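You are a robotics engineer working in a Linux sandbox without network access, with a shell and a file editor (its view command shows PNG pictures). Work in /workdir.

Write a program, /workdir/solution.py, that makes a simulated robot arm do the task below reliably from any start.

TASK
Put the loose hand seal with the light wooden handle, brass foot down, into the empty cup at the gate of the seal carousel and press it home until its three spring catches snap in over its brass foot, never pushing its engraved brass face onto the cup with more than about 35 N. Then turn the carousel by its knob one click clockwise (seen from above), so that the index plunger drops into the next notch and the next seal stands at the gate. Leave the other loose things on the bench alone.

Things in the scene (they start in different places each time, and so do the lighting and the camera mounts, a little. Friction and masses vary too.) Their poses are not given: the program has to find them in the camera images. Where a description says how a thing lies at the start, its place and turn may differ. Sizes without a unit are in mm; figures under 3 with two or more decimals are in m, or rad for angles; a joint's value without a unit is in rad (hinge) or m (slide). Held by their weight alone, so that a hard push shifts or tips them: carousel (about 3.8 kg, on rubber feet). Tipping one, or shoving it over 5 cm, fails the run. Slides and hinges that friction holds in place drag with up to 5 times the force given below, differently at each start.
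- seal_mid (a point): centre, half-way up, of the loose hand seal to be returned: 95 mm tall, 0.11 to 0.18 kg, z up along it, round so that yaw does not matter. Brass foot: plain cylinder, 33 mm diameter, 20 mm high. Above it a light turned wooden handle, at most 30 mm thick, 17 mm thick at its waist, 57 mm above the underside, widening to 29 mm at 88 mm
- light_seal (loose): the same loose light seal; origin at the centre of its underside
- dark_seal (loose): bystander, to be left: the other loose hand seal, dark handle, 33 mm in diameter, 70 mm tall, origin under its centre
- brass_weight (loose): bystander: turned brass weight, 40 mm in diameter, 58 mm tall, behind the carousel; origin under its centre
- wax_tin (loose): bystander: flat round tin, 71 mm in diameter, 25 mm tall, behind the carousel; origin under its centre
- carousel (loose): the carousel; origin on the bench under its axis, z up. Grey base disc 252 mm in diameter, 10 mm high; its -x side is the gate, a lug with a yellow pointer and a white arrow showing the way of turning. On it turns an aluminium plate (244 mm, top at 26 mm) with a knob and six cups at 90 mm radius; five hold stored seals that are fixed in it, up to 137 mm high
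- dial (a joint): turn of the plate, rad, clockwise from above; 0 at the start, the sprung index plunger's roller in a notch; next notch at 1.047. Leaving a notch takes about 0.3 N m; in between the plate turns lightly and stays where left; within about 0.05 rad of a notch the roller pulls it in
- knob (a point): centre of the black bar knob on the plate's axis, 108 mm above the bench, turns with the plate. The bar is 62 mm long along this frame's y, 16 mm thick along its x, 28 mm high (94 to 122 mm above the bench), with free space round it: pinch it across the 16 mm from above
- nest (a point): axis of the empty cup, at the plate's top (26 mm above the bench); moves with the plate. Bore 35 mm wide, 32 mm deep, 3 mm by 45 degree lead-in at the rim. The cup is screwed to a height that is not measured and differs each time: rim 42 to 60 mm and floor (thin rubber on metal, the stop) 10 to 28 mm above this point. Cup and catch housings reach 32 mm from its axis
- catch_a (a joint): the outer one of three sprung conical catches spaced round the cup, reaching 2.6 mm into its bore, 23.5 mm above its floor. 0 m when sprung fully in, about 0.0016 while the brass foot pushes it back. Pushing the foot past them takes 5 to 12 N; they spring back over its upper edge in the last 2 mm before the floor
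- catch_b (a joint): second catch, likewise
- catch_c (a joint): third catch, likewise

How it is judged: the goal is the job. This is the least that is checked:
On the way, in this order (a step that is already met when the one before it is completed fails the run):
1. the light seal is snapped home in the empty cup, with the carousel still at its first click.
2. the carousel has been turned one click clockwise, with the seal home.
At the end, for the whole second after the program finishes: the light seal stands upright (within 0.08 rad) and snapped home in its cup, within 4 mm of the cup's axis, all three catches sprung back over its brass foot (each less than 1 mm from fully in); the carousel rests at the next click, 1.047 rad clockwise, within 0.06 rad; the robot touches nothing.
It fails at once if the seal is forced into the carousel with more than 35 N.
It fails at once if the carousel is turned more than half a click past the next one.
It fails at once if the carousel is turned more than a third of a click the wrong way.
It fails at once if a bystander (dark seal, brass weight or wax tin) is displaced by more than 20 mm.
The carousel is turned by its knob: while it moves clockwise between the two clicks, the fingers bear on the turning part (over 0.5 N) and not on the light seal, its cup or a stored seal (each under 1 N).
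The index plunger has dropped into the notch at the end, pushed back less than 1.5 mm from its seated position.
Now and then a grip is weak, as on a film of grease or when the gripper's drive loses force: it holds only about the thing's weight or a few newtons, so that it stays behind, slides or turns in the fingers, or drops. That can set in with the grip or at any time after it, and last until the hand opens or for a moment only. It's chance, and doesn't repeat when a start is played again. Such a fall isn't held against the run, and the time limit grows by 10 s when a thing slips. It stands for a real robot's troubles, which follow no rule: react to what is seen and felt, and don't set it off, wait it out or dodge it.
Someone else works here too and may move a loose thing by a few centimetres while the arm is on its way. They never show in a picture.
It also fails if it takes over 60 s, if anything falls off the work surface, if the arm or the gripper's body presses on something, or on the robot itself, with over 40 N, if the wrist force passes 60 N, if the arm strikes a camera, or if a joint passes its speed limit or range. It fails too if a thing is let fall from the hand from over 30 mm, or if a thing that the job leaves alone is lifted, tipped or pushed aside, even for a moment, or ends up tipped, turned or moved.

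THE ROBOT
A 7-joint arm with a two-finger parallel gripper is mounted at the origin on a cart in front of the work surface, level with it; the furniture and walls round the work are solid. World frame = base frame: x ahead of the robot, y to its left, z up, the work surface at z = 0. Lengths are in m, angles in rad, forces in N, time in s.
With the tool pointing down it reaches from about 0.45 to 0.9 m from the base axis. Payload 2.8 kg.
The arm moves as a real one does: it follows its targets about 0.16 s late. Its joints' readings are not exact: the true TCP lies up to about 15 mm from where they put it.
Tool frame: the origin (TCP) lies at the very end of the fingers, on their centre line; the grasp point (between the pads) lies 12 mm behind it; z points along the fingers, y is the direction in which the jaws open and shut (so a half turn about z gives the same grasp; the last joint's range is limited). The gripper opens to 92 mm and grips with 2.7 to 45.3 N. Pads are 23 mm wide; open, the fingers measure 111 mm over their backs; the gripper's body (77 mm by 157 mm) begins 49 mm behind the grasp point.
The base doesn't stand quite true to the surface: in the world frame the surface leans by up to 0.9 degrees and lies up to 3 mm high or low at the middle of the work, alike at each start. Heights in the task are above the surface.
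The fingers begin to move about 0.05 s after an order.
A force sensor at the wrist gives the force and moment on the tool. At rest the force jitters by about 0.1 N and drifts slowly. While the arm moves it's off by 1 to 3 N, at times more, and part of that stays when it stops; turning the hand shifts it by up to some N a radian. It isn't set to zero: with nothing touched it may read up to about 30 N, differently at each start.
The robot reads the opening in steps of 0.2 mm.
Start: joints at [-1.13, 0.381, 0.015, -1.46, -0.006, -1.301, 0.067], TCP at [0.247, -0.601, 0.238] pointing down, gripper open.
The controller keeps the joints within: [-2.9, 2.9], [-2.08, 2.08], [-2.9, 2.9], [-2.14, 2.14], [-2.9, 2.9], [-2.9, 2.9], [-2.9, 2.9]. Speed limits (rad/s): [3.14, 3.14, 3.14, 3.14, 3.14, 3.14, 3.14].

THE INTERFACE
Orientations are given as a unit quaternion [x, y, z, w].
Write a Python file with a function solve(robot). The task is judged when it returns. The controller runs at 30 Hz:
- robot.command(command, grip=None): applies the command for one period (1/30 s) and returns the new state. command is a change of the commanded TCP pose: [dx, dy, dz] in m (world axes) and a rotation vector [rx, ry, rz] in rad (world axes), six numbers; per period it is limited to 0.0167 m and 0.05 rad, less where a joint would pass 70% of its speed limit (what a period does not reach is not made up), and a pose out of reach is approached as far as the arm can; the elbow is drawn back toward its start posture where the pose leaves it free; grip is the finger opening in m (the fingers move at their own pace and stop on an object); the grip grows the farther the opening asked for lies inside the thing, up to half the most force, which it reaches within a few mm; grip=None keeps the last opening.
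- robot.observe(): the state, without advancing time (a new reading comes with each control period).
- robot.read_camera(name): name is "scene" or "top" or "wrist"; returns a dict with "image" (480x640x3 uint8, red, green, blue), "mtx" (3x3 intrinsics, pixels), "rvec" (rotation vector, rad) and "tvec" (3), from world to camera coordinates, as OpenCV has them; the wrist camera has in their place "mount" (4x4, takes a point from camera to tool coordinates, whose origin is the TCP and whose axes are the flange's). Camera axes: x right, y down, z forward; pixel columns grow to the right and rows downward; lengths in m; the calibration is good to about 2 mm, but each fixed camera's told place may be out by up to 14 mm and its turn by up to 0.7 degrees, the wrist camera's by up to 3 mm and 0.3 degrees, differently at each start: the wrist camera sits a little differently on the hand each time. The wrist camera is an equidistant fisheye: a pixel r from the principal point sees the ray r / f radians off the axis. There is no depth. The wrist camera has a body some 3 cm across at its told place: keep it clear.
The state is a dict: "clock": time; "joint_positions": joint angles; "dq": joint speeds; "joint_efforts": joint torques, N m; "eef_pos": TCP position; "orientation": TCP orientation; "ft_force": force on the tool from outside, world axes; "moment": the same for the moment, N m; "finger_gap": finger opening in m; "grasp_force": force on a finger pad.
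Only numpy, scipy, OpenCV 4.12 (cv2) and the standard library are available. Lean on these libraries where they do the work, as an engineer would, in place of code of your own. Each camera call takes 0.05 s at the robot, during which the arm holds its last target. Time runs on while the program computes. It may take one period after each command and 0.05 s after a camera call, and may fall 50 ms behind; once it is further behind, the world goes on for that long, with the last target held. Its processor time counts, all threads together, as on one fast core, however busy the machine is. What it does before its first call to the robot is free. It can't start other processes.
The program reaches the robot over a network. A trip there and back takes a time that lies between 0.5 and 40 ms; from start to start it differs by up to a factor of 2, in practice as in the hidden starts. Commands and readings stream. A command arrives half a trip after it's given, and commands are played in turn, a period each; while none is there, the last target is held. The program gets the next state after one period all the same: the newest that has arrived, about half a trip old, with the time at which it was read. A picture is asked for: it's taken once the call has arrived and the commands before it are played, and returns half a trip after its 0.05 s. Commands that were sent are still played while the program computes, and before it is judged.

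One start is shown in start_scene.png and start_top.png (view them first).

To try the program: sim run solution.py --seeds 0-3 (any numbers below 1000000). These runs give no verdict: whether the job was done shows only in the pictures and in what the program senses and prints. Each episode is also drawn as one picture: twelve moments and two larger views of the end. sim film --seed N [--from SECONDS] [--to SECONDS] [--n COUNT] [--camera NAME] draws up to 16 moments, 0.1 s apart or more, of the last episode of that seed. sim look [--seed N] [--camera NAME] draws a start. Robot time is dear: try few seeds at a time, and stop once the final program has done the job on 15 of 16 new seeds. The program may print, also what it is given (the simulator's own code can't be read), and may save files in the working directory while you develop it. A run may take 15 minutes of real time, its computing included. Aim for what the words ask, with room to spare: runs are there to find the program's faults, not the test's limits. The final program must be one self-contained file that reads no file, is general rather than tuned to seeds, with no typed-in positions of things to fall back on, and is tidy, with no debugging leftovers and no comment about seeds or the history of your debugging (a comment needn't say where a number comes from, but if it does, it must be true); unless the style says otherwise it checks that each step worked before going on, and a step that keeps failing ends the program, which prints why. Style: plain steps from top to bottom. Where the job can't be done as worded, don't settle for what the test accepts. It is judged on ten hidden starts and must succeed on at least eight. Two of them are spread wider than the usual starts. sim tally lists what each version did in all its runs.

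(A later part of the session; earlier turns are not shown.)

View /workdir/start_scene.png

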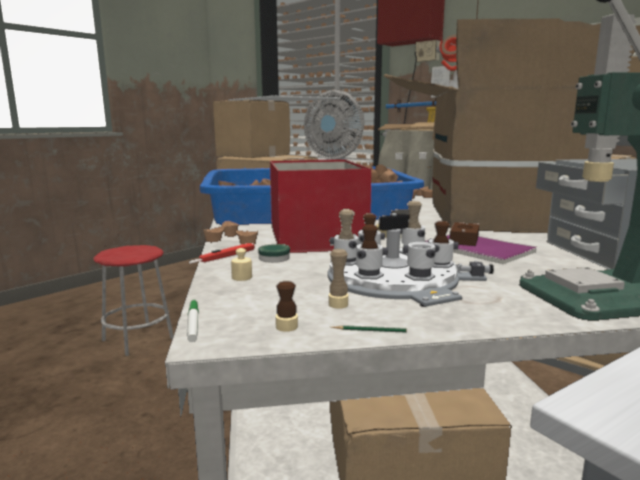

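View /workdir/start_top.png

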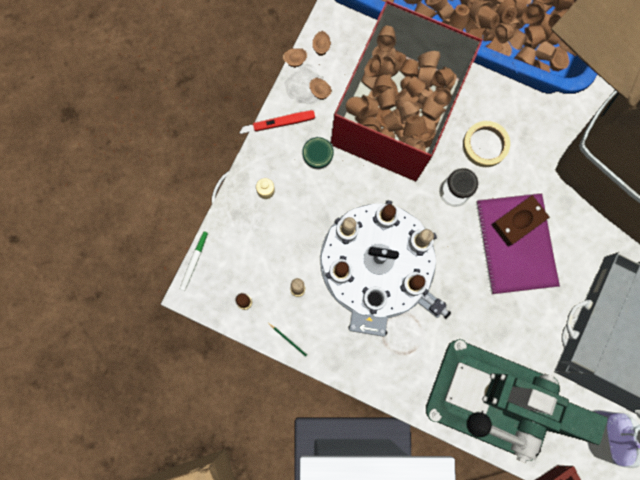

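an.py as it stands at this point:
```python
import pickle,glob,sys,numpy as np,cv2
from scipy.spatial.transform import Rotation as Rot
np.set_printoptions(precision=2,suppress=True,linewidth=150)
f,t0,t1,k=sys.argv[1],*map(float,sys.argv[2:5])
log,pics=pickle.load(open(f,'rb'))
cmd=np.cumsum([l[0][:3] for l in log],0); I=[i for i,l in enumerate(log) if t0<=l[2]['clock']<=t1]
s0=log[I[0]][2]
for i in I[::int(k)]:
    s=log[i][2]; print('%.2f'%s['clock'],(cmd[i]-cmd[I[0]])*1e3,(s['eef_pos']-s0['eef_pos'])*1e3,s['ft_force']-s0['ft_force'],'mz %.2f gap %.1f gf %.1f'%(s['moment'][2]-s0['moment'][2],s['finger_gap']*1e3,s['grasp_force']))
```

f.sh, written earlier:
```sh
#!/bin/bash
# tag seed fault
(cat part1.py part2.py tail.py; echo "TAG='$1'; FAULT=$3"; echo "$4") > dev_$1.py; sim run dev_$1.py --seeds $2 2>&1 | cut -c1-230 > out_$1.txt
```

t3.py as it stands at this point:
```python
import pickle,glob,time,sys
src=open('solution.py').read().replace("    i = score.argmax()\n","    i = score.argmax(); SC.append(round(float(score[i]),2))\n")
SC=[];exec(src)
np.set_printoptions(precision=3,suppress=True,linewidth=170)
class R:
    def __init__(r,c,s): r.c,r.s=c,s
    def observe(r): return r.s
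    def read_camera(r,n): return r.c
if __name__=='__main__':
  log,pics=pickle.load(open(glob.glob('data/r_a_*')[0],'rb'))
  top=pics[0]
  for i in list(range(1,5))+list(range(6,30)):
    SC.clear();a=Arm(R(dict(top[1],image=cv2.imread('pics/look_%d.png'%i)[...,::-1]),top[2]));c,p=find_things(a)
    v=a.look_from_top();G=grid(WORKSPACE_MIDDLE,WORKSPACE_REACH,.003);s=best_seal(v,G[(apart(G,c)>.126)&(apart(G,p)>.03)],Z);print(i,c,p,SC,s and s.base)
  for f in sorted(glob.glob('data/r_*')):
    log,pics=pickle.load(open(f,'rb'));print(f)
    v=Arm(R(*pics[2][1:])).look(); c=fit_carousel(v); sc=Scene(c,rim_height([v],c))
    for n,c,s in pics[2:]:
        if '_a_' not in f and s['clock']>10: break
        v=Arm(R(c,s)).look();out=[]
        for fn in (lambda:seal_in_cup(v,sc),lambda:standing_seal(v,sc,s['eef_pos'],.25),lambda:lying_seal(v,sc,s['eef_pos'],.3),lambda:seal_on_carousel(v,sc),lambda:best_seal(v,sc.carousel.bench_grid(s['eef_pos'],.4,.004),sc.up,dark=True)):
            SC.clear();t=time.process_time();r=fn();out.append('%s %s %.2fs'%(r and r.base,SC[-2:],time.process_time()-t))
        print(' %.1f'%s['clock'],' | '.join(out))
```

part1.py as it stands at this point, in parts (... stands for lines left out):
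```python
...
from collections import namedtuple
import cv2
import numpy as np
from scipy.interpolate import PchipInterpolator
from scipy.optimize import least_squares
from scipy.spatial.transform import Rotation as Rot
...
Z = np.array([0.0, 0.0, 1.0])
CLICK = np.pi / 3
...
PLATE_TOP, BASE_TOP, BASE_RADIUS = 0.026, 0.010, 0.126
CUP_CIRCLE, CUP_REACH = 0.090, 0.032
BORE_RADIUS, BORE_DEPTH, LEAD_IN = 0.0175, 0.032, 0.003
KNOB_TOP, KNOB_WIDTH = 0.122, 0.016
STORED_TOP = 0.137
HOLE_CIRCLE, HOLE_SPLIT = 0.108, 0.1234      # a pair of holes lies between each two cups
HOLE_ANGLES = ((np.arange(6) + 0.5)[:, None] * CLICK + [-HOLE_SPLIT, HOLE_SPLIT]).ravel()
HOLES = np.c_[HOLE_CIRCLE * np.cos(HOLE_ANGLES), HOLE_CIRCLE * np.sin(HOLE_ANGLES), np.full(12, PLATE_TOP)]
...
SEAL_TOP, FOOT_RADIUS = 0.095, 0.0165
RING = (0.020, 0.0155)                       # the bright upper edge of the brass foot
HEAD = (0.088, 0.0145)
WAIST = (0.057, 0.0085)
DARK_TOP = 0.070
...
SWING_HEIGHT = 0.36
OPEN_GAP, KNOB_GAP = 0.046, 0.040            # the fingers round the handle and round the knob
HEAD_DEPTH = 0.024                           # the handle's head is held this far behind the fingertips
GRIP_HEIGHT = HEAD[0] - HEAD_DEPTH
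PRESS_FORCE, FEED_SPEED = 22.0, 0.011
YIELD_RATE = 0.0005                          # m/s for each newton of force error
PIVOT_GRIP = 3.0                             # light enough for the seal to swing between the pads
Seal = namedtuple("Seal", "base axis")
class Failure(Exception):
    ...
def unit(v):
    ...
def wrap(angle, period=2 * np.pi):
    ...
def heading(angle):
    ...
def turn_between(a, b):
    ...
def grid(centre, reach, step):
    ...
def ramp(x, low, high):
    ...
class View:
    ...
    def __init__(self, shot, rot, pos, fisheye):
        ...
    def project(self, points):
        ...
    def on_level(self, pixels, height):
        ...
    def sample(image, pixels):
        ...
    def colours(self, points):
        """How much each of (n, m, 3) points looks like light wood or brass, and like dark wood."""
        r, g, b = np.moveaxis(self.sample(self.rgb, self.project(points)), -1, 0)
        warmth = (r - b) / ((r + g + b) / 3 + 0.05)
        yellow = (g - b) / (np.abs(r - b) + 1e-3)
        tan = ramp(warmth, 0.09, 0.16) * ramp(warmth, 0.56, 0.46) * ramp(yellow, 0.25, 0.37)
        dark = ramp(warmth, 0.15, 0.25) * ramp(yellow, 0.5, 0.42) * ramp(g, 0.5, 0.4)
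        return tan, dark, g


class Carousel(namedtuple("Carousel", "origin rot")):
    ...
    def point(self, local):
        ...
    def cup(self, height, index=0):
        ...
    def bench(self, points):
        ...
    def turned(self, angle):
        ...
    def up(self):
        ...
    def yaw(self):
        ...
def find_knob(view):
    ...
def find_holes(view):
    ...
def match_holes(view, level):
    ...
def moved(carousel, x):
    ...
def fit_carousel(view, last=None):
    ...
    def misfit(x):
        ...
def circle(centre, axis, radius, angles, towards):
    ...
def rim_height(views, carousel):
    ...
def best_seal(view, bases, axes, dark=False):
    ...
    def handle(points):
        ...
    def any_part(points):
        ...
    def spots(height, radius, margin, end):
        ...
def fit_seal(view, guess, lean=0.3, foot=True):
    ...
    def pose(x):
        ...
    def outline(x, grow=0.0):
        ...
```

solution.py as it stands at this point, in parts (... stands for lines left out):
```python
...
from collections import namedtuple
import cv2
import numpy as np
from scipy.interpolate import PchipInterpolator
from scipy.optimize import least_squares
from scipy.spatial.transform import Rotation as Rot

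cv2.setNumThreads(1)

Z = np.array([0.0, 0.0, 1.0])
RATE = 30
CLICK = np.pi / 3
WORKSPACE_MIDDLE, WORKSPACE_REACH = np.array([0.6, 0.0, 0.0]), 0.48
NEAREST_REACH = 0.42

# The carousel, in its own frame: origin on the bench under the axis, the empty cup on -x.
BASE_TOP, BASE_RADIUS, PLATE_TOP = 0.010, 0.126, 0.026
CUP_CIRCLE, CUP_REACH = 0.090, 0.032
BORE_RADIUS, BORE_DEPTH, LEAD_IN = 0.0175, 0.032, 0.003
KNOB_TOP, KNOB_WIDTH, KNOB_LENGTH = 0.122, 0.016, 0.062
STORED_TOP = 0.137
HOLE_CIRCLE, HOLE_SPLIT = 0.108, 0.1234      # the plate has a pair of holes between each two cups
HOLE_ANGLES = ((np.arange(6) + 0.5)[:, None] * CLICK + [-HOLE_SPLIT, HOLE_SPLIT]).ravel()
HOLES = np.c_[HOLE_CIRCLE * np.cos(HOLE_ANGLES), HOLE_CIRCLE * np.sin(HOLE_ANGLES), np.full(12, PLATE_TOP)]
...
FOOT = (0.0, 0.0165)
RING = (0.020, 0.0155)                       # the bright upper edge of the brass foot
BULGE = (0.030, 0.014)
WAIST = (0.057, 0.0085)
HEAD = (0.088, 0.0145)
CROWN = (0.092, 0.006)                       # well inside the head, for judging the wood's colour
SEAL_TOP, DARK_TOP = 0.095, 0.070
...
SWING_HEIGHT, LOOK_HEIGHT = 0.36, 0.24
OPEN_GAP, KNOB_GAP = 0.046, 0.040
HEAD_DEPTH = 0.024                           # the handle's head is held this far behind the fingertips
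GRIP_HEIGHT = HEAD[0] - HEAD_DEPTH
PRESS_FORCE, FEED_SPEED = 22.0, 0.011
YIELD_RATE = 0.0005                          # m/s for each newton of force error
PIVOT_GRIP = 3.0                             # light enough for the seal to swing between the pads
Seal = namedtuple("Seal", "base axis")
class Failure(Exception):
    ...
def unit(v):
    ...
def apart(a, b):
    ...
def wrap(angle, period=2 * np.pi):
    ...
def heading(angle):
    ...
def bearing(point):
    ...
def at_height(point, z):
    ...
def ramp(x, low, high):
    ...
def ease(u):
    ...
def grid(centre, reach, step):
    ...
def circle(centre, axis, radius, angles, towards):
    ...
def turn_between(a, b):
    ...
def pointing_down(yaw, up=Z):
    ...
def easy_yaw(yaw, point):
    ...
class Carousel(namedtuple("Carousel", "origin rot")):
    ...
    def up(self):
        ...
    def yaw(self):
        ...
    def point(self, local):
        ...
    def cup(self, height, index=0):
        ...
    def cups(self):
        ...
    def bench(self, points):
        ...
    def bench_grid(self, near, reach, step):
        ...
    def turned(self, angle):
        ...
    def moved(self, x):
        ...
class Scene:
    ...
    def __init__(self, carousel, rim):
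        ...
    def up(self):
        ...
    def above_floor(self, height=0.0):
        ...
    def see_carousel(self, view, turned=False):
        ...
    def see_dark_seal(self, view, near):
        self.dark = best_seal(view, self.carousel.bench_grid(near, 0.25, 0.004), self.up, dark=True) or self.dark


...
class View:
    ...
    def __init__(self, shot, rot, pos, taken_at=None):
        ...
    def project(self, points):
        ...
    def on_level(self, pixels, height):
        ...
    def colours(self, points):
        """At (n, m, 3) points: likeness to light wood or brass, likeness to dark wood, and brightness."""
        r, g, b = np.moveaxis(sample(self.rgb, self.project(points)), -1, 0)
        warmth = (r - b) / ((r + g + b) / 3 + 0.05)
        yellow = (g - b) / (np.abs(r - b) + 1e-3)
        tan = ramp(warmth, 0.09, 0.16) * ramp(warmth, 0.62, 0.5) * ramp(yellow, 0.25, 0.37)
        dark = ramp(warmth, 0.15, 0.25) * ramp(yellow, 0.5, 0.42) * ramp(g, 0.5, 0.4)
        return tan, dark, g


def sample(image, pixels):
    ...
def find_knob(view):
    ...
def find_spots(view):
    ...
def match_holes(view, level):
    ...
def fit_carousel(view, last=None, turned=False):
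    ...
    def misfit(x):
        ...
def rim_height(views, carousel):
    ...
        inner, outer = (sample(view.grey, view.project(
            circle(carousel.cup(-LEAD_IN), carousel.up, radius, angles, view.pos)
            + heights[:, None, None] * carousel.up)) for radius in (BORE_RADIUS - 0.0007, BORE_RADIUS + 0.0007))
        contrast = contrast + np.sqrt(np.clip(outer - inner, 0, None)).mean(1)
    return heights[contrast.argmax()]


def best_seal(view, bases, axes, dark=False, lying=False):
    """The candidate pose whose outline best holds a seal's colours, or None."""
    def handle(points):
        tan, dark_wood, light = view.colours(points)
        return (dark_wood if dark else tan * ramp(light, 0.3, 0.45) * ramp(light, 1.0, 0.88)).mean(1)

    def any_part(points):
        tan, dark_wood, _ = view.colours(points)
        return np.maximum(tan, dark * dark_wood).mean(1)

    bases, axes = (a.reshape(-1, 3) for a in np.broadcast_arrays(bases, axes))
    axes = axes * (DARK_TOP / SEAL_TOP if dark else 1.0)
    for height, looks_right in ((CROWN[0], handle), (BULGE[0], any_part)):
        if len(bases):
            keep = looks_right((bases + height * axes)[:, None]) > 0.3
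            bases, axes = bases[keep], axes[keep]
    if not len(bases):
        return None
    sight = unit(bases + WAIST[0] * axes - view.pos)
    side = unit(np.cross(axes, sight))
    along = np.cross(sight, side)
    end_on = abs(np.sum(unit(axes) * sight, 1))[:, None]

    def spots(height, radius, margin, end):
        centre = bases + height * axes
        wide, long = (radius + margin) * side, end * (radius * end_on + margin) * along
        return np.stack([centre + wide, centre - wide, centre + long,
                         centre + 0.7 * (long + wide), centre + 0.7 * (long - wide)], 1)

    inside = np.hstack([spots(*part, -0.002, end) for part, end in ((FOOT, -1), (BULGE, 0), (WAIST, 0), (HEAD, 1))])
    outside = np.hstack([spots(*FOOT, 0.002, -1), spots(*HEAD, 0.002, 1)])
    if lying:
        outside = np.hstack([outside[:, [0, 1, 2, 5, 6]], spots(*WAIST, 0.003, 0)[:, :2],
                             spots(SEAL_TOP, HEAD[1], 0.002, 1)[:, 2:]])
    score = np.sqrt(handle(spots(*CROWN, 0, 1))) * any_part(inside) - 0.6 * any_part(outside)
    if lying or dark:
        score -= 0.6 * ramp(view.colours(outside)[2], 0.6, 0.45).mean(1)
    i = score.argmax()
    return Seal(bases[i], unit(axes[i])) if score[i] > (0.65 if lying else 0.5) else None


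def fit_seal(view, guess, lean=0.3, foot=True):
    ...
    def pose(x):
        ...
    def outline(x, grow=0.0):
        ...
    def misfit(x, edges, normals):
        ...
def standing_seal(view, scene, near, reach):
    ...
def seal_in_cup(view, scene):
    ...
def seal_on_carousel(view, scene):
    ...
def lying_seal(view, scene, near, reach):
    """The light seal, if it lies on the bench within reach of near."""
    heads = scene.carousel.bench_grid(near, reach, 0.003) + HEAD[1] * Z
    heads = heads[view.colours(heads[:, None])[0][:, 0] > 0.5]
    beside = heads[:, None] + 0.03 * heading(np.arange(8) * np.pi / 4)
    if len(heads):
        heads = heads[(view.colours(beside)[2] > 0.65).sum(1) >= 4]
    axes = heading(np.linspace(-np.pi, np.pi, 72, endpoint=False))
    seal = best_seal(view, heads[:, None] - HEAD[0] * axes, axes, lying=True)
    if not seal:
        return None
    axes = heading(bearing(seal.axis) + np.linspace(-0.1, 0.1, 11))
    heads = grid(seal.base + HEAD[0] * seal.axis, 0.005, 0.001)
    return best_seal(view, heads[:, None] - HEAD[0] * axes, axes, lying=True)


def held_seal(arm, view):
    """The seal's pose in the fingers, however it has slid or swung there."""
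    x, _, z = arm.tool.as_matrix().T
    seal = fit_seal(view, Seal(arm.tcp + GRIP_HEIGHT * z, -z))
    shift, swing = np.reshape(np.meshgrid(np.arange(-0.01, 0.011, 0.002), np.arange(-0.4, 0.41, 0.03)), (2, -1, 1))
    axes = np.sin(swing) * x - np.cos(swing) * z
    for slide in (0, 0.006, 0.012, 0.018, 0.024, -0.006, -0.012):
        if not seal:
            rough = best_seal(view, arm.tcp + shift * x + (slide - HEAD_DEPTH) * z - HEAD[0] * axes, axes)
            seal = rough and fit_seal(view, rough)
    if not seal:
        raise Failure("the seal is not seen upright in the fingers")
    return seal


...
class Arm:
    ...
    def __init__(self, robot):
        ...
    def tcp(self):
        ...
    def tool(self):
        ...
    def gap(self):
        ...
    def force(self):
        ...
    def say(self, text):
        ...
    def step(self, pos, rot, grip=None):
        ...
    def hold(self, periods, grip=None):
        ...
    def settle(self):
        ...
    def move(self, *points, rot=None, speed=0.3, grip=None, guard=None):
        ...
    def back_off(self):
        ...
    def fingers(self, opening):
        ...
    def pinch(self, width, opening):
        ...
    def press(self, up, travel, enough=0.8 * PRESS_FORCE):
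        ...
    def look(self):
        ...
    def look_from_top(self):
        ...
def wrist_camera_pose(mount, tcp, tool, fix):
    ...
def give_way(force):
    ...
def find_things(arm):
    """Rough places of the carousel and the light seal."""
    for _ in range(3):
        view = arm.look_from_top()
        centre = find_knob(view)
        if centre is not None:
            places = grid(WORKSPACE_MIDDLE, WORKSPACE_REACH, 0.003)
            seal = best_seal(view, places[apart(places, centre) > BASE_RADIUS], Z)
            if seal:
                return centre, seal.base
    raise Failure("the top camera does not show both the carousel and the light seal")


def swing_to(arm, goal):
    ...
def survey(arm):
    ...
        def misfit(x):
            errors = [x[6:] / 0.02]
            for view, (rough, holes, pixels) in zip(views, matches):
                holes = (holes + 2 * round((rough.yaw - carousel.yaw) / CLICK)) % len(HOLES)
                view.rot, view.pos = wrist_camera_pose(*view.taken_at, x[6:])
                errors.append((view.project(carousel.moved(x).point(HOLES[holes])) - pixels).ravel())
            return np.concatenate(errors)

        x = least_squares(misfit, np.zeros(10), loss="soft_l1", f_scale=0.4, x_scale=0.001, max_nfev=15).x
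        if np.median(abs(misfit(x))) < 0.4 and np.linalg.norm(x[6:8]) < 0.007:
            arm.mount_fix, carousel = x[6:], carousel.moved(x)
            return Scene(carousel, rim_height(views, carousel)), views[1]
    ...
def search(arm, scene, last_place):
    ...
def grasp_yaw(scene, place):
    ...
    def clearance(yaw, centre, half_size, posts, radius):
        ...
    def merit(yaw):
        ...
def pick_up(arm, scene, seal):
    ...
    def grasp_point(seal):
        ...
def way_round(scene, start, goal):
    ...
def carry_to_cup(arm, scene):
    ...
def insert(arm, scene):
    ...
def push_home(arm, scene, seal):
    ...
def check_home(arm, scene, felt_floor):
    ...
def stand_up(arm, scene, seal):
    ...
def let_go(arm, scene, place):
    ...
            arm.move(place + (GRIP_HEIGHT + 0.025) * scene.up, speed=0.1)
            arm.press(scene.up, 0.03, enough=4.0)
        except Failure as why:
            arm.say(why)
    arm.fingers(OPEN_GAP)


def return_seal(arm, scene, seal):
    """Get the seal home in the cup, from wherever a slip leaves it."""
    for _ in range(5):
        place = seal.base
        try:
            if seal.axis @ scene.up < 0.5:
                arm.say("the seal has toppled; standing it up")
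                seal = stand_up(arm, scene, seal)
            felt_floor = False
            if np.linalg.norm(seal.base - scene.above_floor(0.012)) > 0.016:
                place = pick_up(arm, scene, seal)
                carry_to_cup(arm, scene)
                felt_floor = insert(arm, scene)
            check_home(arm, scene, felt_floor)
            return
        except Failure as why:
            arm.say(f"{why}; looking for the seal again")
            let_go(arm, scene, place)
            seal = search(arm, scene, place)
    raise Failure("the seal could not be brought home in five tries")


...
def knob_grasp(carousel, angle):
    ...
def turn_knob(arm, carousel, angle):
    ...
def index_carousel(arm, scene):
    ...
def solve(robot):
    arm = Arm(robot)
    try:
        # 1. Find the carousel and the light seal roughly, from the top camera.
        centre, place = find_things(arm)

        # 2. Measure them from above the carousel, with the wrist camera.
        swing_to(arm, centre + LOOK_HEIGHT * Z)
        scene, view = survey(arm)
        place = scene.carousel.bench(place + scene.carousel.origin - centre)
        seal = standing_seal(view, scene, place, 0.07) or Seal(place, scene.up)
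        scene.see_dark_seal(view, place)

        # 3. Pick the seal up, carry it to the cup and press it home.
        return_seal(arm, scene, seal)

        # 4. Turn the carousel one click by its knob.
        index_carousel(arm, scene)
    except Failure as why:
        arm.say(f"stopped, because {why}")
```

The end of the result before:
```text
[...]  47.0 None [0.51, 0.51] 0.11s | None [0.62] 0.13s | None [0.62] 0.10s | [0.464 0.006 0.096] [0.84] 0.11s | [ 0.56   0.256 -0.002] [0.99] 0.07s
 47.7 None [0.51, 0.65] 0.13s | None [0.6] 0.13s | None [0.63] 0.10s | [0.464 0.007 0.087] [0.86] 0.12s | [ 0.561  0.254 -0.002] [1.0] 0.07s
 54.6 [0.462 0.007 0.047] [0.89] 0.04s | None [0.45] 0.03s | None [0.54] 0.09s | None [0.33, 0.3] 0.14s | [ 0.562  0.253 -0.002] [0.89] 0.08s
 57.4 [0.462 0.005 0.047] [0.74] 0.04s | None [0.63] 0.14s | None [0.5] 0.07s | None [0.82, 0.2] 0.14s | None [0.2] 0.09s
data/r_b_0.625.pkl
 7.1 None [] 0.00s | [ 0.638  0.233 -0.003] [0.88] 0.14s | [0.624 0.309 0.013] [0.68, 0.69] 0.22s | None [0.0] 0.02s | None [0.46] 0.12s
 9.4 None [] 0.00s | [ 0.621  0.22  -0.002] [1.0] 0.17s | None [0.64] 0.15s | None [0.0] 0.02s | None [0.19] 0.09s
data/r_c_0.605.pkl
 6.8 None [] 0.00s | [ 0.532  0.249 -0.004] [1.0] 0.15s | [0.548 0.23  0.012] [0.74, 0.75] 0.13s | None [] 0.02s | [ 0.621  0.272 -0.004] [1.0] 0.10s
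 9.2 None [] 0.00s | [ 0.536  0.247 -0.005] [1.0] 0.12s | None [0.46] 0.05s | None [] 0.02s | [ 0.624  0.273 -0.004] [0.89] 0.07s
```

```bash
cd /workdir; python3 - <<'E'
s=open('solution.py').read()
def rep(a,b):
    global s
    assert s.count(a)==1,a
    s=s.replace(a,b)
rep('''def best_seal(view, bases, axes, dark=False, lying=False):
    """The candidate pose whose outline best holds a seal's colours, or None."""''','''def best_seal(view, bases, axes, dark=False, lying=False):
    """The candidate pose whose outline best holds a seal's colours, or None."""''')
rep('''    if lying or dark:
''','''    if lying or dark or not view.fisheye:       # these show against the bright bench
''')
rep("(0.65 if lying else 0.5)","(0.75 if lying else 0.5)")
rep('''    """Rough places of the carousel and the light seal."""''','''    """Rough places of the carousel, the light seal and, if it stands near that, the dark seal."""''')
rep('''            seal = best_seal(view, places[apart(places, centre) > BASE_RADIUS], Z)
            if seal:
                return centre, seal.base
''','''            places = places[(apart(places, centre) > BASE_RADIUS) & (apart(places, 0 * Z) < FARTHEST_REACH)]
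            light = best_seal(view, places, Z)
            if light:
                dark = best_seal(view, places[apart(places, light.base) < 0.25], Z, dark=True)
                return centre, light, dark
''')
rep("NEAREST_REACH = 0.42","NEAREST_REACH, FARTHEST_REACH = 0.42, 0.93")
rep('''        # 1. Find the carousel and the light seal roughly, from the top camera.
        centre, place = find_things(arm)

        # 2. Measure them from above the carousel, with the wrist camera.
        swing_to(arm, centre + LOOK_HEIGHT * Z)
        scene, view = survey(arm)
        place = scene.carousel.bench(place + scene.carousel.origin - centre)
        seal = standing_seal(view, scene, place, 0.07) or Seal(place, scene.up)
        scene.see_dark_seal(view, place)
''','''        # 1. Find the carousel and the loose seals roughly, with the top camera.
        centre, light, dark = find_things(arm)

        # 2. Measure the carousel with the wrist camera, and correct the seals' places by the same amount.
        swing_to(arm, centre + LOOK_HEIGHT * Z)
        scene = survey(arm)
        shift = scene.carousel.origin - centre
        light = Seal(scene.carousel.bench(light.base + shift), scene.up)
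        scene.dark = dark and Seal(scene.carousel.bench(dark.base + shift), scene.up)
''')
rep("        return_seal(arm, scene, seal)\n\n        # 4","        return_seal(arm, scene, light)\n\n        # 4")
rep("rim_height(views, carousel)), views[1]","rim_height(views, carousel))")
rep("self.carousel.bench_grid(near, 0.25, 0.004), self.up, dark=True) or self.dark","self.carousel.bench_grid(near, 0.15, 0.003), self.up, dark=True) or self.dark")
open('solution.py','w').write(s)
t=open('t3.py').read()
t=t.replace("c,p=find_things(a)","c,p,d=find_things(a);p=p.base").replace("&(apart(G,p)>.03)]","&(apart(G,p)>.03)&(apart(G,0*Z)<.93)]").replace("print(i,c,p,SC,s and s.base)","print(i,c,p,d and v.project(d.base+.06*Z).round(),SC,s and s.base)").replace("  for f in sorted(glob.glob('data/r_*')):","  for f in []:")
open('t3.py','w').write(t)
E
python3 t3.py
./f.sh a 11 "('carry_to_cup',58,0.031,8)" & ./f.sh b 12 "('carry_to_cup',0,0.0295,30)" & ./f.sh c 13 "('insert',12,0.031,8)" & wait;  cat out_a.txt out_b.txt out_c.txt
```

```text
1 [ 0.54  -0.036  0.   ] [0.495 0.222 0.   ] [245. 219.] [0.91, 0.98, 0.3] None
2 [0.556 0.054 0.   ] [0.525 0.246 0.   ] [240. 307.] [0.88, 0.94, 0.22] None
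3 [ 0.55  -0.014  0.   ] [0.663 0.249 0.   ] [260. 286.] [0.86, 0.86, 0.22] None
4 [0.53  0.066 0.   ] [0.519 0.315 0.   ] [238. 250.] [0.91, 0.84, 0.26] None
6 [0.508 0.012 0.   ] [0.552 0.225 0.   ] [224. 265.] [1.0, 0.94, 0.4] None
7 [0.606 0.022 0.   ] [0.471 0.312 0.   ] [229. 248.] [0.95, 0.89, 0.25] None
8 [0.602 0.056 0.   ] [0.537 0.342 0.   ] [215. 307.] [0.84, 0.91, 0.28] None
9 [ 0.578 -0.056  0.   ] [0.531 0.315 0.   ] [260. 283.] [0.86, 0.89, 0.3] None
10 [0.552 0.034 0.   ] [0.489 0.303 0.   ] [253. 263.] [1.0, 0.89, 0.29] None
11 [ 0.612 -0.032  0.   ] [0.654 0.207 0.   ] [227. 301.] [1.0, 0.98, 0.2] None
12 [0.608 0.014 0.   ] [0.549 0.258 0.   ] [238. 228.] [0.84, 0.87, 0.26] None
13 [0.512 0.024 0.   ] [0.555 0.261 0.   ] [232. 236.] [0.96, 0.9, 0.28] None
14 [0.554 0.01  0.   ] [0.564 0.324 0.   ] [246. 295.] [0.91, 0.87, 0.24] None
15 [0.564 0.044 0.   ] [0.591 0.273 0.   ] [258. 213.] [0.8, 0.82, 0.25] None
16 [ 0.594 -0.012  0.   ] [0.516 0.213 0.   ] [225. 304.] [0.98, 0.92, 0.29] None
17 [ 0.54  -0.004  0.   ] [0.564 0.276 0.   ] [252. 216.] [0.99, 0.88, 0.29] None
18 [0.558 0.032 0.   ] [0.546 0.225 0.   ] [246. 320.] [0.9, 0.92, 0.24] None
19 [ 0.542 -0.044  0.   ] [0.618 0.138 0.   ] [251. 287.] [0.95, 0.86, 0.34] None
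20 [0.558 0.03  0.   ] [0.63  0.282 0.   ] [247. 299.] [0.91, 0.86, 0.26] None
21 [0.618 0.062 0.   ] [0.513 0.207 0.   ] [219. 315.] [0.83, 0.84, 0.25] None
22 [0.572 0.042 0.   ] [0.48  0.255 0.   ] [224. 288.] [0.83, 0.9, 0.42] None
23 [ 0.556 -0.04   0.   ] [0.477 0.327 0.   ] [254. 241.] [0.86, 0.82, 0.65] [0.924 0.105 0.   ]
24 [ 0.516 -0.002  0.   ] [0.513 0.177 0.   ] [224. 307.] [0.88, 0.95, 0.24] None
25 [0.566 0.016 0.   ] [0.663 0.315 0.   ] [227. 297.] [0.87, 0.86, 0.32] None
26 [0.58  0.082 0.   ] [0.453 0.261 0.   ] [254. 220.] [0.98, 0.86, 0.24] None
27 [ 0.586 -0.03   0.   ] [0.549 0.267 0.   ] [226. 244.] [0.88, 0.8, 0.31] None
28 [ 0.584 -0.014  0.   ] [0.669 0.24  0.   ] [218. 315.] [0.93, 0.95, 0.27] None
29 [0.562 0.018 0.   ] [0.528 0.273 0.   ] [280. 269.] [0.86, 0.86, 0.21] None
seed 11: ran (23.04 s, 1.12 s of it while the program computed)
  peaks (forces smoothed over 0.04 s; joint_speed as a share of its limit): {'wrist_N': 2.82, 'joint_speed': 0.41}
  printed:
    INJECT 13.8667 [0.46086416 0.17430545 0.14750876]
    14.3 s: the seal slipped out of the fingers; looking for the seal again
    21.5 s: stopped, because the light seal is nowhere the hand can take it from
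    data/r_a_0.619.pkl
seed 11 drawn, picture: /workdir/pics/film_15_11.png
1 run
seed 12: ran (37.62 s, 0.52 s of it while the program computed)
  peaks (forces smoothed over 0.04 s; joint_speed as a share of its limit): {'wrist_N': 17.55, 'joint_speed': 0.42}
  printed:
    INJECT 11.1083 [0.54543461 0.32058472 0.0643264 ]
    12.2 s: the seal slipped out of the fingers; looking for the seal again
    27.9 s: the seal is home: floor felt, foot seen -1.2 mm from it
    36.2 s: the carousel is at the next click, -0.0001 rad off
    data/r_b_0.618.pkl
seed 12 drawn, picture: /workdir/pics/film_17_12.png
1 run
seed 13: ran (36.37 s, 1.07 s of it while the program computed)
  peaks (forces smoothed over 0.04 s; joint_speed as a share of its limit): {'wrist_N': 17.23, 'joint_speed': 0.42}; upsets: ['light_seal was moved 32 mm at 7.7 s']
  printed:
    INJECT 16.525 [0.45246958 0.06696829 0.13650543]
    26.6 s: the seal is home: floor felt, foot seen -1.0 mm from it
    34.9 s: the carousel is at the next click, -0.0004 rad off
    data/r_c_0.611.pkl
seed 13 drawn, picture: /workdir/pics/film_16_13.png
1 run
```

```bash
cd /workdir; python3 -c "
import cv2,numpy as np,pickle,glob
log,pics=pickle.load(open('data/r_a_0.619.pkl','rb'))
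I=[c['image'][...,::-1] for n,c,s in pics][-4:]
cv2.imwrite('m.png',np.vstack([np.hstack(I[:2]),np.hstack(I[2:])]))"; python3 an.py data/r_c_0.611.pkl 16.3 22.5 6
```

View /workdir/m.png

```text
16.32 [0. 0. 0.] [0. 0. 0.] [0. 0. 0.] mz 0.00 gap 26.0 gf 22.3
16.52 [-0.    0.01 -2.16] [  0.74  -0.71 -10.12] [ 0.39  0.36 -0.66] mz -0.00 gap 26.0 gf 22.3
16.73 [-0.    0.01 -2.16] [  0.12  -1.18 -11.41] [ 1.29 -0.38  1.35] mz 0.01 gap 30.7 gf 0.0
16.93 [-0.    0.01 -2.16] [  0.04  -1.27 -12.11] [ 1.78 -0.1   0.23] mz -0.00 gap 26.5 gf 22.7
17.24 [-3.21  0.84  4.46] [ -0.87  -1.4  -12.24] [ 1.7   1.04 -0.75] mz -0.01 gap 26.5 gf 22.7
17.44 [-3.44  0.9   4.94] [-3.78 -0.62 -6.43] [ 0.92 -0.47 -0.02] mz -0.00 gap 26.5 gf 22.6
17.64 [-3.44  0.9   4.94] [-3.99 -0.52 -5.26] [ 0.81 -0.28 -0.2 ] mz -0.00 gap 26.5 gf 22.6
18.04 [ 2.86  0.21 14.62] [-5.25 -0.94 -2.12] [ 0.69 -0.41  0.02] mz 0.01 gap 26.5 gf 22.7
18.24 [ 3.02  0.19 14.86] [ 1.29 -2.52  4.22] [ 1.25 -0.53 -0.17] mz -0.01 gap 26.5 gf 22.6
18.44 [ 3.02  0.19 14.86] [ 1.88 -1.99  4.75] [ 0.71  0.37 -0.67] mz -0.01 gap 26.5 gf 22.7
18.64 [ 3.02  0.19 14.86] [ 2.07 -0.09  4.82] [ 0.92 -0.29  0.07] mz -0.00 gap 26.5 gf 22.6
18.84 [ 3.02  0.19 14.86] [ 2.31 -0.61  4.81] [ 0.57 -0.22 -0.62] mz 0.01 gap 26.5 gf 22.6
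19.27 [ 4.02 -0.43 14.61] [ 2.6  -1.09  4.81] [ 0.63 -0.3  -0.01] mz 0.00 gap 26.5 gf 22.6
19.48 [ 4.02 -0.43 14.43] [ 3.23 -1.66  4.5 ] [ 0.49 -0.22 -0.13] mz -0.00 gap 26.5 gf 22.6
19.88 [ 4.02 -0.43 14.43] [ 3.49 -1.62  4.43] [ 0.62 -0.15 -0.3 ] mz -0.01 gap 26.5 gf 22.7
20.07 [ 4.01 -0.43 12.62] [ 3.9  -1.54  4.3 ] [ 0.46  0.05 -0.33] mz -0.00 gap 26.5 gf 22.6
20.27 [ 4.   -0.42 10.44] [ 5.08 -1.36  3.19] [ 0.71 -0.09 -0.19] mz 0.00 gap 26.5 gf 22.6
20.48 [ 3.99 -0.41  8.26] [ 4.25 -1.71  0.38] [ 1.08 -0.58  0.12] mz 0.01 gap 26.5 gf 22.6
20.68 [ 3.97 -0.41  6.08] [ 3.74 -1.73 -2.18] [ 0.87 -0.4  -0.52] mz 0.01 gap 26.5 gf 22.6
20.88 [ 3.96 -0.4   3.89] [ 3.54 -1.68 -4.49] [ 0.83  0.01 -0.3 ] mz 0.00 gap 26.5 gf 22.6
21.07 [ 3.95 -0.4   1.72] [ 3.54 -1.56 -6.61] [0.94 0.05 0.48] mz 0.00 gap 26.5 gf 22.6
21.27 [ 3.94 -0.39 -0.29] [ 3.94 -1.55 -8.35] [ 1.17 -0.05  1.86] mz 0.00 gap 26.5 gf 22.6
21.48 [ 3.92 -0.39 -2.17] [  3.48  -1.52 -10.65] [0.38 0.19 2.24] mz -0.00 gap 26.5 gf 22.7
21.68 [ 3.91 -0.38 -4.13] [  3.51  -1.52 -12.64] [ 0.9  -0.15  2.52] mz -0.00 gap 26.5 gf 22.7
21.88 [ 3.9  -0.38 -6.02] [  3.5   -1.59 -14.58] [ 0.93 -0.11  2.74] mz -0.00 gap 26.5 gf 22.7
22.07 [ 3.89 -0.37 -7.89] [  3.42  -1.59 -16.53] [ 1.21 -0.34  2.84] mz -0.01 gap 26.5 gf 22.6
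22.27 [ 3.88 -0.37 -9.78] [  3.38  -1.58 -18.44] [1.32 0.17 2.79] mz -0.00 gap 26.5 gf 22.6
22.48 [  3.87  -0.36 -11.64] [  3.35  -1.59 -20.33] [0.86 0.12 2.91] mz -0.00 gap 26.5 gf 22.7
```

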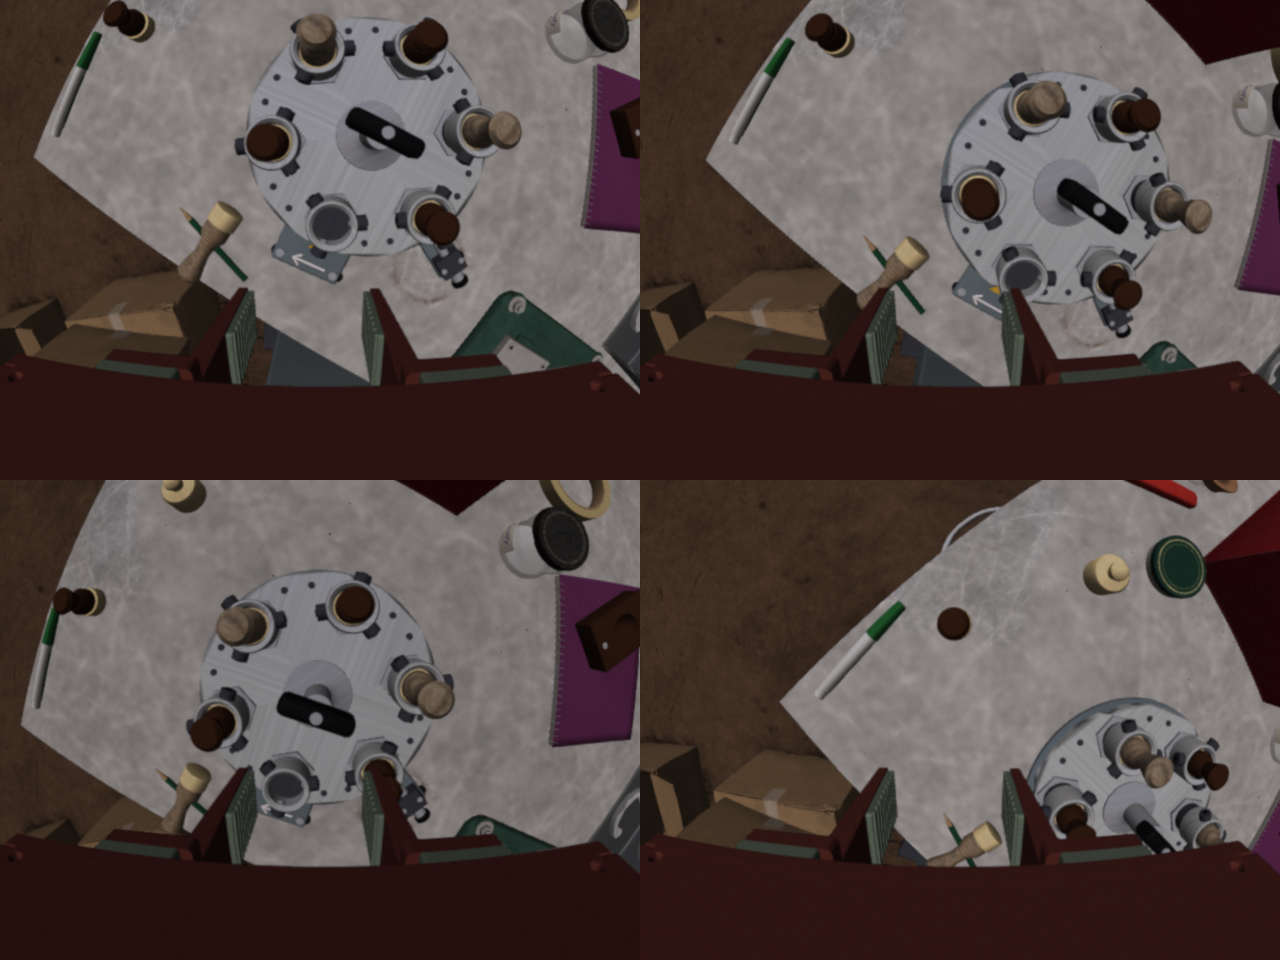

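```bash
cd /workdir; python3 - <<'E'
s=open('solution.py').read()
def rep(a,b):
    global s
    assert s.count(a)==1,a
    s=s.replace(a,b)
rep("ramp(warmth, 0.62, 0.5)","ramp(warmth, 0.56, 0.46)")
rep('''    if lying or dark or not view.fisheye:       # these show against the bright bench
        score -= 0.6 * ramp(view.colours(outside)[2], 0.6, 0.45).mean(1)
''','''    if lying or dark or not view.fisheye:       # here the foot shows against the bright bench
        score -= 0.6 * ramp(view.colours(spots(*FOOT, 0.003, -1))[2], 0.6, 0.45).mean(1)
''')
a=s.index("    heads = scene.carousel.bench_grid(near, reach, 0.003) + HEAD[1] * Z");b=s.index("def held_seal")
s=s[:a]+'''    middle = RING[0] / 2
    feet = scene.carousel.bench_grid(near, reach, 0.003) + HEAD[1] * Z
    tan, _, light = view.colours(feet[:, None])
    feet = feet[(tan[:, 0] > 0.5) & (light[:, 0] > 0.6)]
    axes = heading(np.linspace(-np.pi, np.pi, 90, endpoint=False))
    seal = best_seal(view, feet[:, None] - middle * axes, axes, lying=True)
    if not seal:
        return None
    axes = heading(bearing(seal.axis) + np.linspace(-0.08, 0.08, 9))
    feet = grid(seal.base + middle * seal.axis, 0.004, 0.001)
    return best_seal(view, feet[:, None] - middle * axes, axes, lying=True)


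'''+s[b:]
open('solution.py','w').write(s)
E
python3 t3.py | awk '{print $0}' | grep -o "\[[0-9.]*, [0-9.]*, [-0-9.]*\].*" | tr '\n' ' '; cat > t4.py <<'E'
from t3 import *
for f in sorted(glob.glob('data/r_*')):
    log,pics=pickle.load(open(f,'rb'));print(f)
    v=Arm(R(*pics[2][1:])).look(); c=fit_carousel(v); sc=Scene(c,rim_height([v],c));o=[]
    for n,c,s in pics[1:]:
        v=Arm(R(c,s)).look();SC.clear();t=time.process_time();r=lying_seal(v,sc,s['eef_pos'],.3)
        if r: print('  %.1f'%s['clock'],r.base,r.axis,SC,round(time.process_time()-t,2))
        else: o+=SC[:1]
    print('  none',o)
E
OPENBLAS_NUM_THREADS=1 python3 t4.py
```

```text
[0.91, 0.98, 0.3] None [0.88, 0.94, 0.24] None [0.86, 0.86, 0.22] None [0.91, 0.84, 0.26] None [1.0, 0.94, 0.35] None [0.95, 0.89, 0.37] None [0.84, 0.91, 0.4] None [0.86, 0.89, 0.36] None [1.0, 0.89, 0.29] None [1.0, 0.98, 0.35] None [0.84, 0.87, 0.3] None [0.96, 0.9, 0.27] None [0.91, 0.87, 0.32] None [0.8, 0.82, 0.41] None [0.98, 0.92, 0.29] None [0.99, 0.88, 0.44] None [0.9, 0.92, 0.36] None [0.95, 0.86, 0.41] None [0.91, 0.86, 0.26] None [0.83, 0.84, 0.4] None [0.83, 0.9, 0.42] None [0.86, 0.82, 0.47] None [0.88, 0.95, 0.39] None [0.87, 0.86, 0.32] None [0.98, 0.86, 0.36] None [0.88, 0.8, 0.42] None [0.93, 0.95, 0.39] None [0.86, 0.86, 0.26] None data/r_0.602.pkl_17576
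  none [0.38, 0.33, 0.28, 0.66, 0.64, 0.6, 0.09, 0.35, 0.29]
data/r_0.604.pkl_17579
  none [0.43, 0.63, 0.21, 0.16, 0.64, 0.64, 0.64, 0.31, 0.51, 0.51]
data/r_0.607.pkl_17506
  none [0.22, 0.75, 0.18, 0.08, 0.11, 0.62, 0.61, 0.63, 0.07, 0.33, 0.42]
data/r_0.612.pkl_17514
  none [0.05, 0.43, 0.25, 0.3, 0.26, 0.64, 0.58, 0.58, 0.07, 0.54, 0.51]
data/r_0.613.pkl_17505
  none [0.51, 0.51, 0.41, 0.25, 0.63, 0.65, 0.62, 0.37, 0.45, 0.36]
data/r_0.619.pkl_17510
  none [0.32, 0.51, 0.35, 0.13, 0.63, 0.62, 0.65, 0.12, 0.46, 0.45]
data/r_a_0.617.pkl
  20.7 [ 0.353 -0.004  0.011] [ 0.144 -0.99   0.   ] [0.89, 1.0] 0.05
  23.7 [ 0.351 -0.006  0.011] [ 0.134 -0.991  0.   ] [0.95, 0.98] 0.07
  27.3 [0.35  0.004 0.011] [ 0.124 -0.992  0.   ] [0.82, 0.87] 0.05
  28.1 [0.35  0.005 0.011] [ 0.124 -0.992  0.   ] [0.79, 0.84] 0.05
  none [0.34, 0.67, 0.25, 0.26, 0.34, 0.55, 0.45, 0.15, 0.25, 0.4, 0.44, 0.38, 0.33, 0.11, 0.3]
data/r_a_0.619.pkl
  12.9 [0.553 0.255 0.01 ] [-0.998 -0.07   0.   ] [0.76, 0.76] 0.1
  19.5 [0.424 0.166 0.01 ] [-0.892  0.452  0.   ] [0.8, 0.84] 0.05
  none [0.17, 0.33, 0.31, 0.57, 0.68, 0.54, 0.48]
data/r_b_0.618.pkl
  none [0.28, 0.72, 0.42, 0.54, 0.33, 0.52, 0.55, 0.64, 0.63, 0.65, 0.03, 0.35, 0.32]
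data/r_b_0.625.pkl
  none [0.36, 0.6, 0.28, 0.3, 0.14, 0.65, 0.66, 0.7, 0.63, 0.29, 0.63, 0.65]
data/r_c_0.605.pkl
  none [0.23, 0.73, 0.1, 0.15, 0.64, 0.64, 0.63, 0.64, 0.09, 0.36, 0.34, 0.37]
data/r_c_0.611.pkl
  17.7 [0.361 0.072 0.012] [ 1.   -0.03  0.  ] [0.76, 0.76] 0.02
  none [0.29, 0.33, 0.16, 0.19, 0.51, 0.64, 0.62, 0.73, 0.64, 0.69, 0.18, 0.57, 0.36]
```

```bash
cd /workdir; cat > t5.py <<'E'
import t3
from t3 import *
for w in ("0.56, 0.46","0.6, 0.5"):
  G={'SC':SC};exec(src.replace("0.56, 0.46",w).replace("0.75 if lying","0.3 if lying"),G);T=[]
  for f,t0,t1 in (('data/r_a_0.619.pkl',15,30),('data/r_a_0.617.pkl',17,29)):
    log,pics=pickle.load(open(f,'rb'))
    v=G['Arm'](R(*pics[2][1:])).look(); c=fit_carousel(v); sc=Scene(c,rim_height([v],c))
    for n,c,s in pics[1:]:
        if not t0<s['clock']<t1: continue
        v=G['Arm'](R(c,s)).look();SC.clear();r=G['lying_seal'](v,sc,s['eef_pos'],.3)
        print(w,s['clock'],r and (r.base,r.axis),SC)
        if r:
          P=r.base+np.array([.01,.03,.057,.088])[:,None]*r.axis; rgb=sample(v.rgb,v.project(P[None]))[0];print('     warmth',(rgb[:,0]-rgb[:,2])/(rgb.mean(1)+.05),'g',rgb[:,1],'yel',(rgb[:,1]-rgb[:,2])/(rgb[:,0]-rgb[:,2]))
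E
python3 t5.py
```

```text
0.56, 0.46 16.1583 (array([0.427, 0.162, 0.01 ]), array([-0.873,  0.487,  0.   ])) [0.68, 0.78]
     warmth [0.323 0.34  0.324 0.32 ] g [1.142 0.637 0.68  0.669] yel [0.73  0.527 0.541 0.521]
0.56, 0.46 17.35 (array([0.427, 0.16 , 0.01 ]), array([-0.853,  0.522,  0.   ])) [0.54, 0.68]
     warmth [0.32  0.296 0.276 0.272] g [1.174 0.655 0.642 0.684] yel [0.732 0.532 0.537 0.519]
0.56, 0.46 19.5333 (array([0.424, 0.166, 0.01 ]), array([-0.892,  0.452,  0.   ])) [0.8, 0.84]
     warmth [0.327 0.328 0.33  0.33 ] g [1.165 0.641 0.675 0.652] yel [0.752 0.549 0.562 0.533]
0.56, 0.46 21.525 (array([0.432, 0.339, 0.011]), array([-0.995,  0.099,  0.   ])) [0.48, 0.51]
     warmth [0.002 0.453 0.422 0.449] g [1.008 0.44  0.465 0.617] yel [0.167 0.526 0.523 0.514]
0.56, 0.46 18.2083 (array([0.346, 0.01 , 0.011]), array([ 0.174, -0.985,  0.   ])) [0.45, 0.52]
     warmth [0.263 0.447 0.457 0.413] g [0.917 0.905 0.639 0.613] yel [0.69  0.691 0.559 0.583]
0.56, 0.46 20.6917 (array([ 0.353, -0.004,  0.011]), array([ 0.144, -0.99 ,  0.   ])) [0.89, 1.0]
     warmth [0.289 0.328 0.333 0.298] g [1.172 0.68  0.705 0.719] yel [0.75  0.543 0.58  0.547]
0.56, 0.46 23.7333 (array([ 0.351, -0.006,  0.011]), array([ 0.134, -0.991,  0.   ])) [0.95, 0.98]
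     warmth [0.322 0.368 0.381 0.349] g [1.17  0.692 0.692 0.688] yel [0.754 0.6   0.604 0.582]
0.56, 0.46 27.2833 (array([0.35 , 0.004, 0.011]), array([ 0.124, -0.992,  0.   ])) [0.82, 0.87]
     warmth [0.318 0.33  0.319 0.43 ] g [1.173 0.685 0.692 0.672] yel [0.712 0.527 0.544 0.548]
0.56, 0.46 28.1083 (array([0.35 , 0.005, 0.011]), array([ 0.124, -0.992,  0.   ])) [0.79, 0.84]
     warmth [0.329 0.318 0.335 0.339] g [1.188 0.698 0.703 0.626] yel [0.706 0.521 0.521 0.504]
0.6, 0.5 16.1583 (array([0.427, 0.162, 0.01 ]), array([-0.873,  0.487,  0.   ])) [0.68, 0.78]
     warmth [0.323 0.34  0.324 0.32 ] g [1.142 0.637 0.68  0.669] yel [0.73  0.527 0.541 0.521]
0.6, 0.5 17.35 (array([0.427, 0.16 , 0.01 ]), array([-0.853,  0.522,  0.   ])) [0.54, 0.68]
     warmth [0.32  0.296 0.276 0.272] g [1.174 0.655 0.642 0.684] yel [0.732 0.532 0.537 0.519]
0.6, 0.5 19.5333 (array([0.426, 0.161, 0.01 ]), array([-0.873,  0.487,  0.   ])) [0.8, 0.82]
     warmth [0.341 0.351 0.356 0.316] g [1.128 0.656 0.61  0.669] yel [0.743 0.569 0.553 0.55 ]
0.6, 0.5 21.525 (array([0.431, 0.333, 0.011]), array([-0.99 ,  0.139,  0.   ])) [0.48, 0.51]
     warmth [-0.003  0.462  0.423  0.45 ] g [0.993 0.438 0.451 0.614] yel [1.45  0.53  0.529 0.523]
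0.6, 0.5 18.2083 (array([0.344, 0.014, 0.011]), array([ 0.183, -0.983,  0.   ])) [0.5, 0.57]
     warmth [-0.003  0.391  0.445  0.406] g [0.962 1.17  0.669 0.653] yel [0.508 0.755 0.586 0.578]
0.6, 0.5 20.6917 (array([ 0.352, -0.006,  0.011]), array([ 0.164, -0.986,  0.   ])) [0.9, 1.0]
     warmth [0.294 0.318 0.33  0.306] g [1.169 0.706 0.711 0.714] yel [0.753 0.556 0.567 0.555]
0.6, 0.5 23.7333 (array([ 0.349, -0.007,  0.011]), array([ 0.154, -0.988,  0.   ])) [0.97, 1.0]
     warmth [0.305 0.35  0.357 0.342] g [1.179 0.685 0.701 0.696] yel [0.75  0.579 0.59  0.576]
0.6, 0.5 27.2833 (array([0.348, 0.004, 0.011]), array([ 0.144, -0.99 ,  0.   ])) [0.97, 1.0]
     warmth [0.318 0.331 0.318 0.427] g [1.176 0.685 0.696 0.663] yel [0.713 0.531 0.542 0.544]
0.6, 0.5 28.1083 (array([0.349, 0.003, 0.011]), array([ 0.144, -0.99 ,  0.   ])) [0.94, 1.0]
     warmth [0.322 0.335 0.323 0.415] g [1.18  0.673 0.698 0.642] yel [0.696 0.532 0.524 0.515]
```

```bash
cd /workdir; python3 - <<'E'
s=open('solution.py').read()
def rep(a,b):
    global s
    assert s.count(a)==1,a
    s=s.replace(a,b)
rep("ramp(warmth, 0.56, 0.46)","ramp(warmth, 0.59, 0.49)")
rep("dark=False, lying=False):","dark=False, lying=False, least=0.5):")
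rep("(0.75 if lying else 0.5)","least")
rep("(light[:, 0] > 0.6)]","(light[:, 0] > 0.8)]")
rep("    return best_seal(view, feet[:, None] - middle * axes, axes, lying=True)","    return best_seal(view, feet[:, None] - middle * axes, axes, lying=True, least=0.65)")
rep("FARTHEST_REACH = 0.42, 0.93","FARTHEST_REACH = 0.42, 0.9")
open('solution.py','w').write(s)
E
sed -i 's/<.93/<.9/' t3.py; python3 t3.py | grep -o "\[[0-9.]*, [0-9.]*, [-0-9.]*\].*" | tr '\n' ' '
./f.sh a 11 "('carry_to_cup',58,0.031,8)" & ./f.sh b 14 "('carry_to_cup',48,0.031,12)" & ./f.sh c 15 "('insert',2,0.031,14)" & wait;  cat out_a.txt out_b.txt out_c.txt
```

```text
[0.91, 0.98, 0.3] None [0.88, 0.94, 0.24] None [0.86, 0.86, 0.22] None [0.91, 0.84, 0.26] None [1.0, 0.94, 0.34] None [0.95, 0.89, 0.36] None [0.84, 0.91, 0.4] None [0.86, 0.89, 0.41] None [1.0, 0.89, 0.29] None [1.0, 0.98, 0.35] None [0.84, 0.87, 0.3] None [0.96, 0.9, 0.28] None [0.91, 0.87, 0.34] None [0.8, 0.82, 0.41] None [0.98, 0.93, 0.29] None [0.99, 0.88, 0.44] None [0.9, 0.92, 0.36] None [0.95, 0.86, 0.42] None [0.91, 0.86, 0.26] None [0.83, 0.84, 0.4] None [0.83, 0.9, 0.42] None [0.86, 0.82, 0.43] None [0.88, 0.95, 0.39] None [0.87, 0.86, 0.32] None [0.98, 0.86, 0.37] None [0.88, 0.8, 0.42] None [0.93, 0.95, 0.39] None [0.86, 0.86, 0.26] None seed 11: stopped at 60.00 s: out of time (60.0 s, 1.04 s of it while the program computed)
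  peaks (forces smoothed over 0.04 s; joint_speed as a share of its limit): {'wrist_N': 2.82, 'joint_speed': 0.51}
  printed:
    INJECT 13.725 [0.46096392 0.17416238 0.14764379]
    14.1 s: the seal slipped out of the fingers; looking for the seal again
    15.9 s: the seal has toppled; standing it up
    25.4 s: the seal is not where it was seen; looking for the seal again
    27.7 s: the seal has toppled; standing it up
    36.4 s: the seal is not where it was seen; looking for the seal again
    38.9 s: the seal has toppled; standing it up
    47.6 s: the seal is not where it was seen; looking for the seal again
    49.4 s: the seal has toppled; standing it up
    58.2 s: the seal is not where it was seen; looking for the seal again
    60.0 s: stopped, because the seal could not be brought home in five tries
    data/r_a_0.619.pkl
seed 11 drawn, picture: /workdir/pics/film_20_11.png
1 run
seed 14: ran (47.68 s, 0.69 s of it while the program computed)
  peaks (forces smoothed over 0.04 s; joint_speed as a share of its limit): {'wrist_N': 40.63, 'joint_speed': 0.41}
  printed:
    INJECT 12.6667 [0.51971161 0.20996436 0.16002035]
    13.2 s: the seal slipped out of the fingers; looking for the seal again
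    14.8 s: the seal has toppled; standing it up
    19.8 s: the hand met something on its way; looking for the seal again
    22.6 s: the seal has toppled; standing it up
    27.6 s: the hand met something on its way; looking for the seal again
    30.7 s: the seal has toppled; standing it up
    35.4 s: the hand met something on its way; looking for the seal again
    38.5 s: the seal has toppled; standing it up
    43.2 s: the hand met something on its way; looking for the seal again
    46.3 s: stopped, because the seal could not be brought home in five tries
    data/r_b_0.627.pkl
seed 14 drawn, picture: /workdir/pics/film_18_14.png
1 run
seed 15: ran (31.16 s, 0.93 s of it while the program computed)
  peaks (forces smoothed over 0.04 s; joint_speed as a share of its limit): {'wrist_N': 2.83, 'joint_speed': 0.41}
  printed:
    INJECT 14.7833 [0.45017408 0.03334385 0.15669398]
    15.4 s: the seal slipped out of the fingers; looking for the seal again
    19.2 s: the seal is not in the cup; looking for the seal again
    22.1 s: the seal is not in the cup; looking for the seal again
    25.1 s: the seal is not in the cup; looking for the seal again
    28.1 s: the seal is not in the cup; looking for the seal again
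    29.7 s: stopped, because the seal could not be brought home in five tries
    data/r_c_0.614.pkl
seed 15 drawn, picture: /workdir/pics/film_19_15.png
1 run
```

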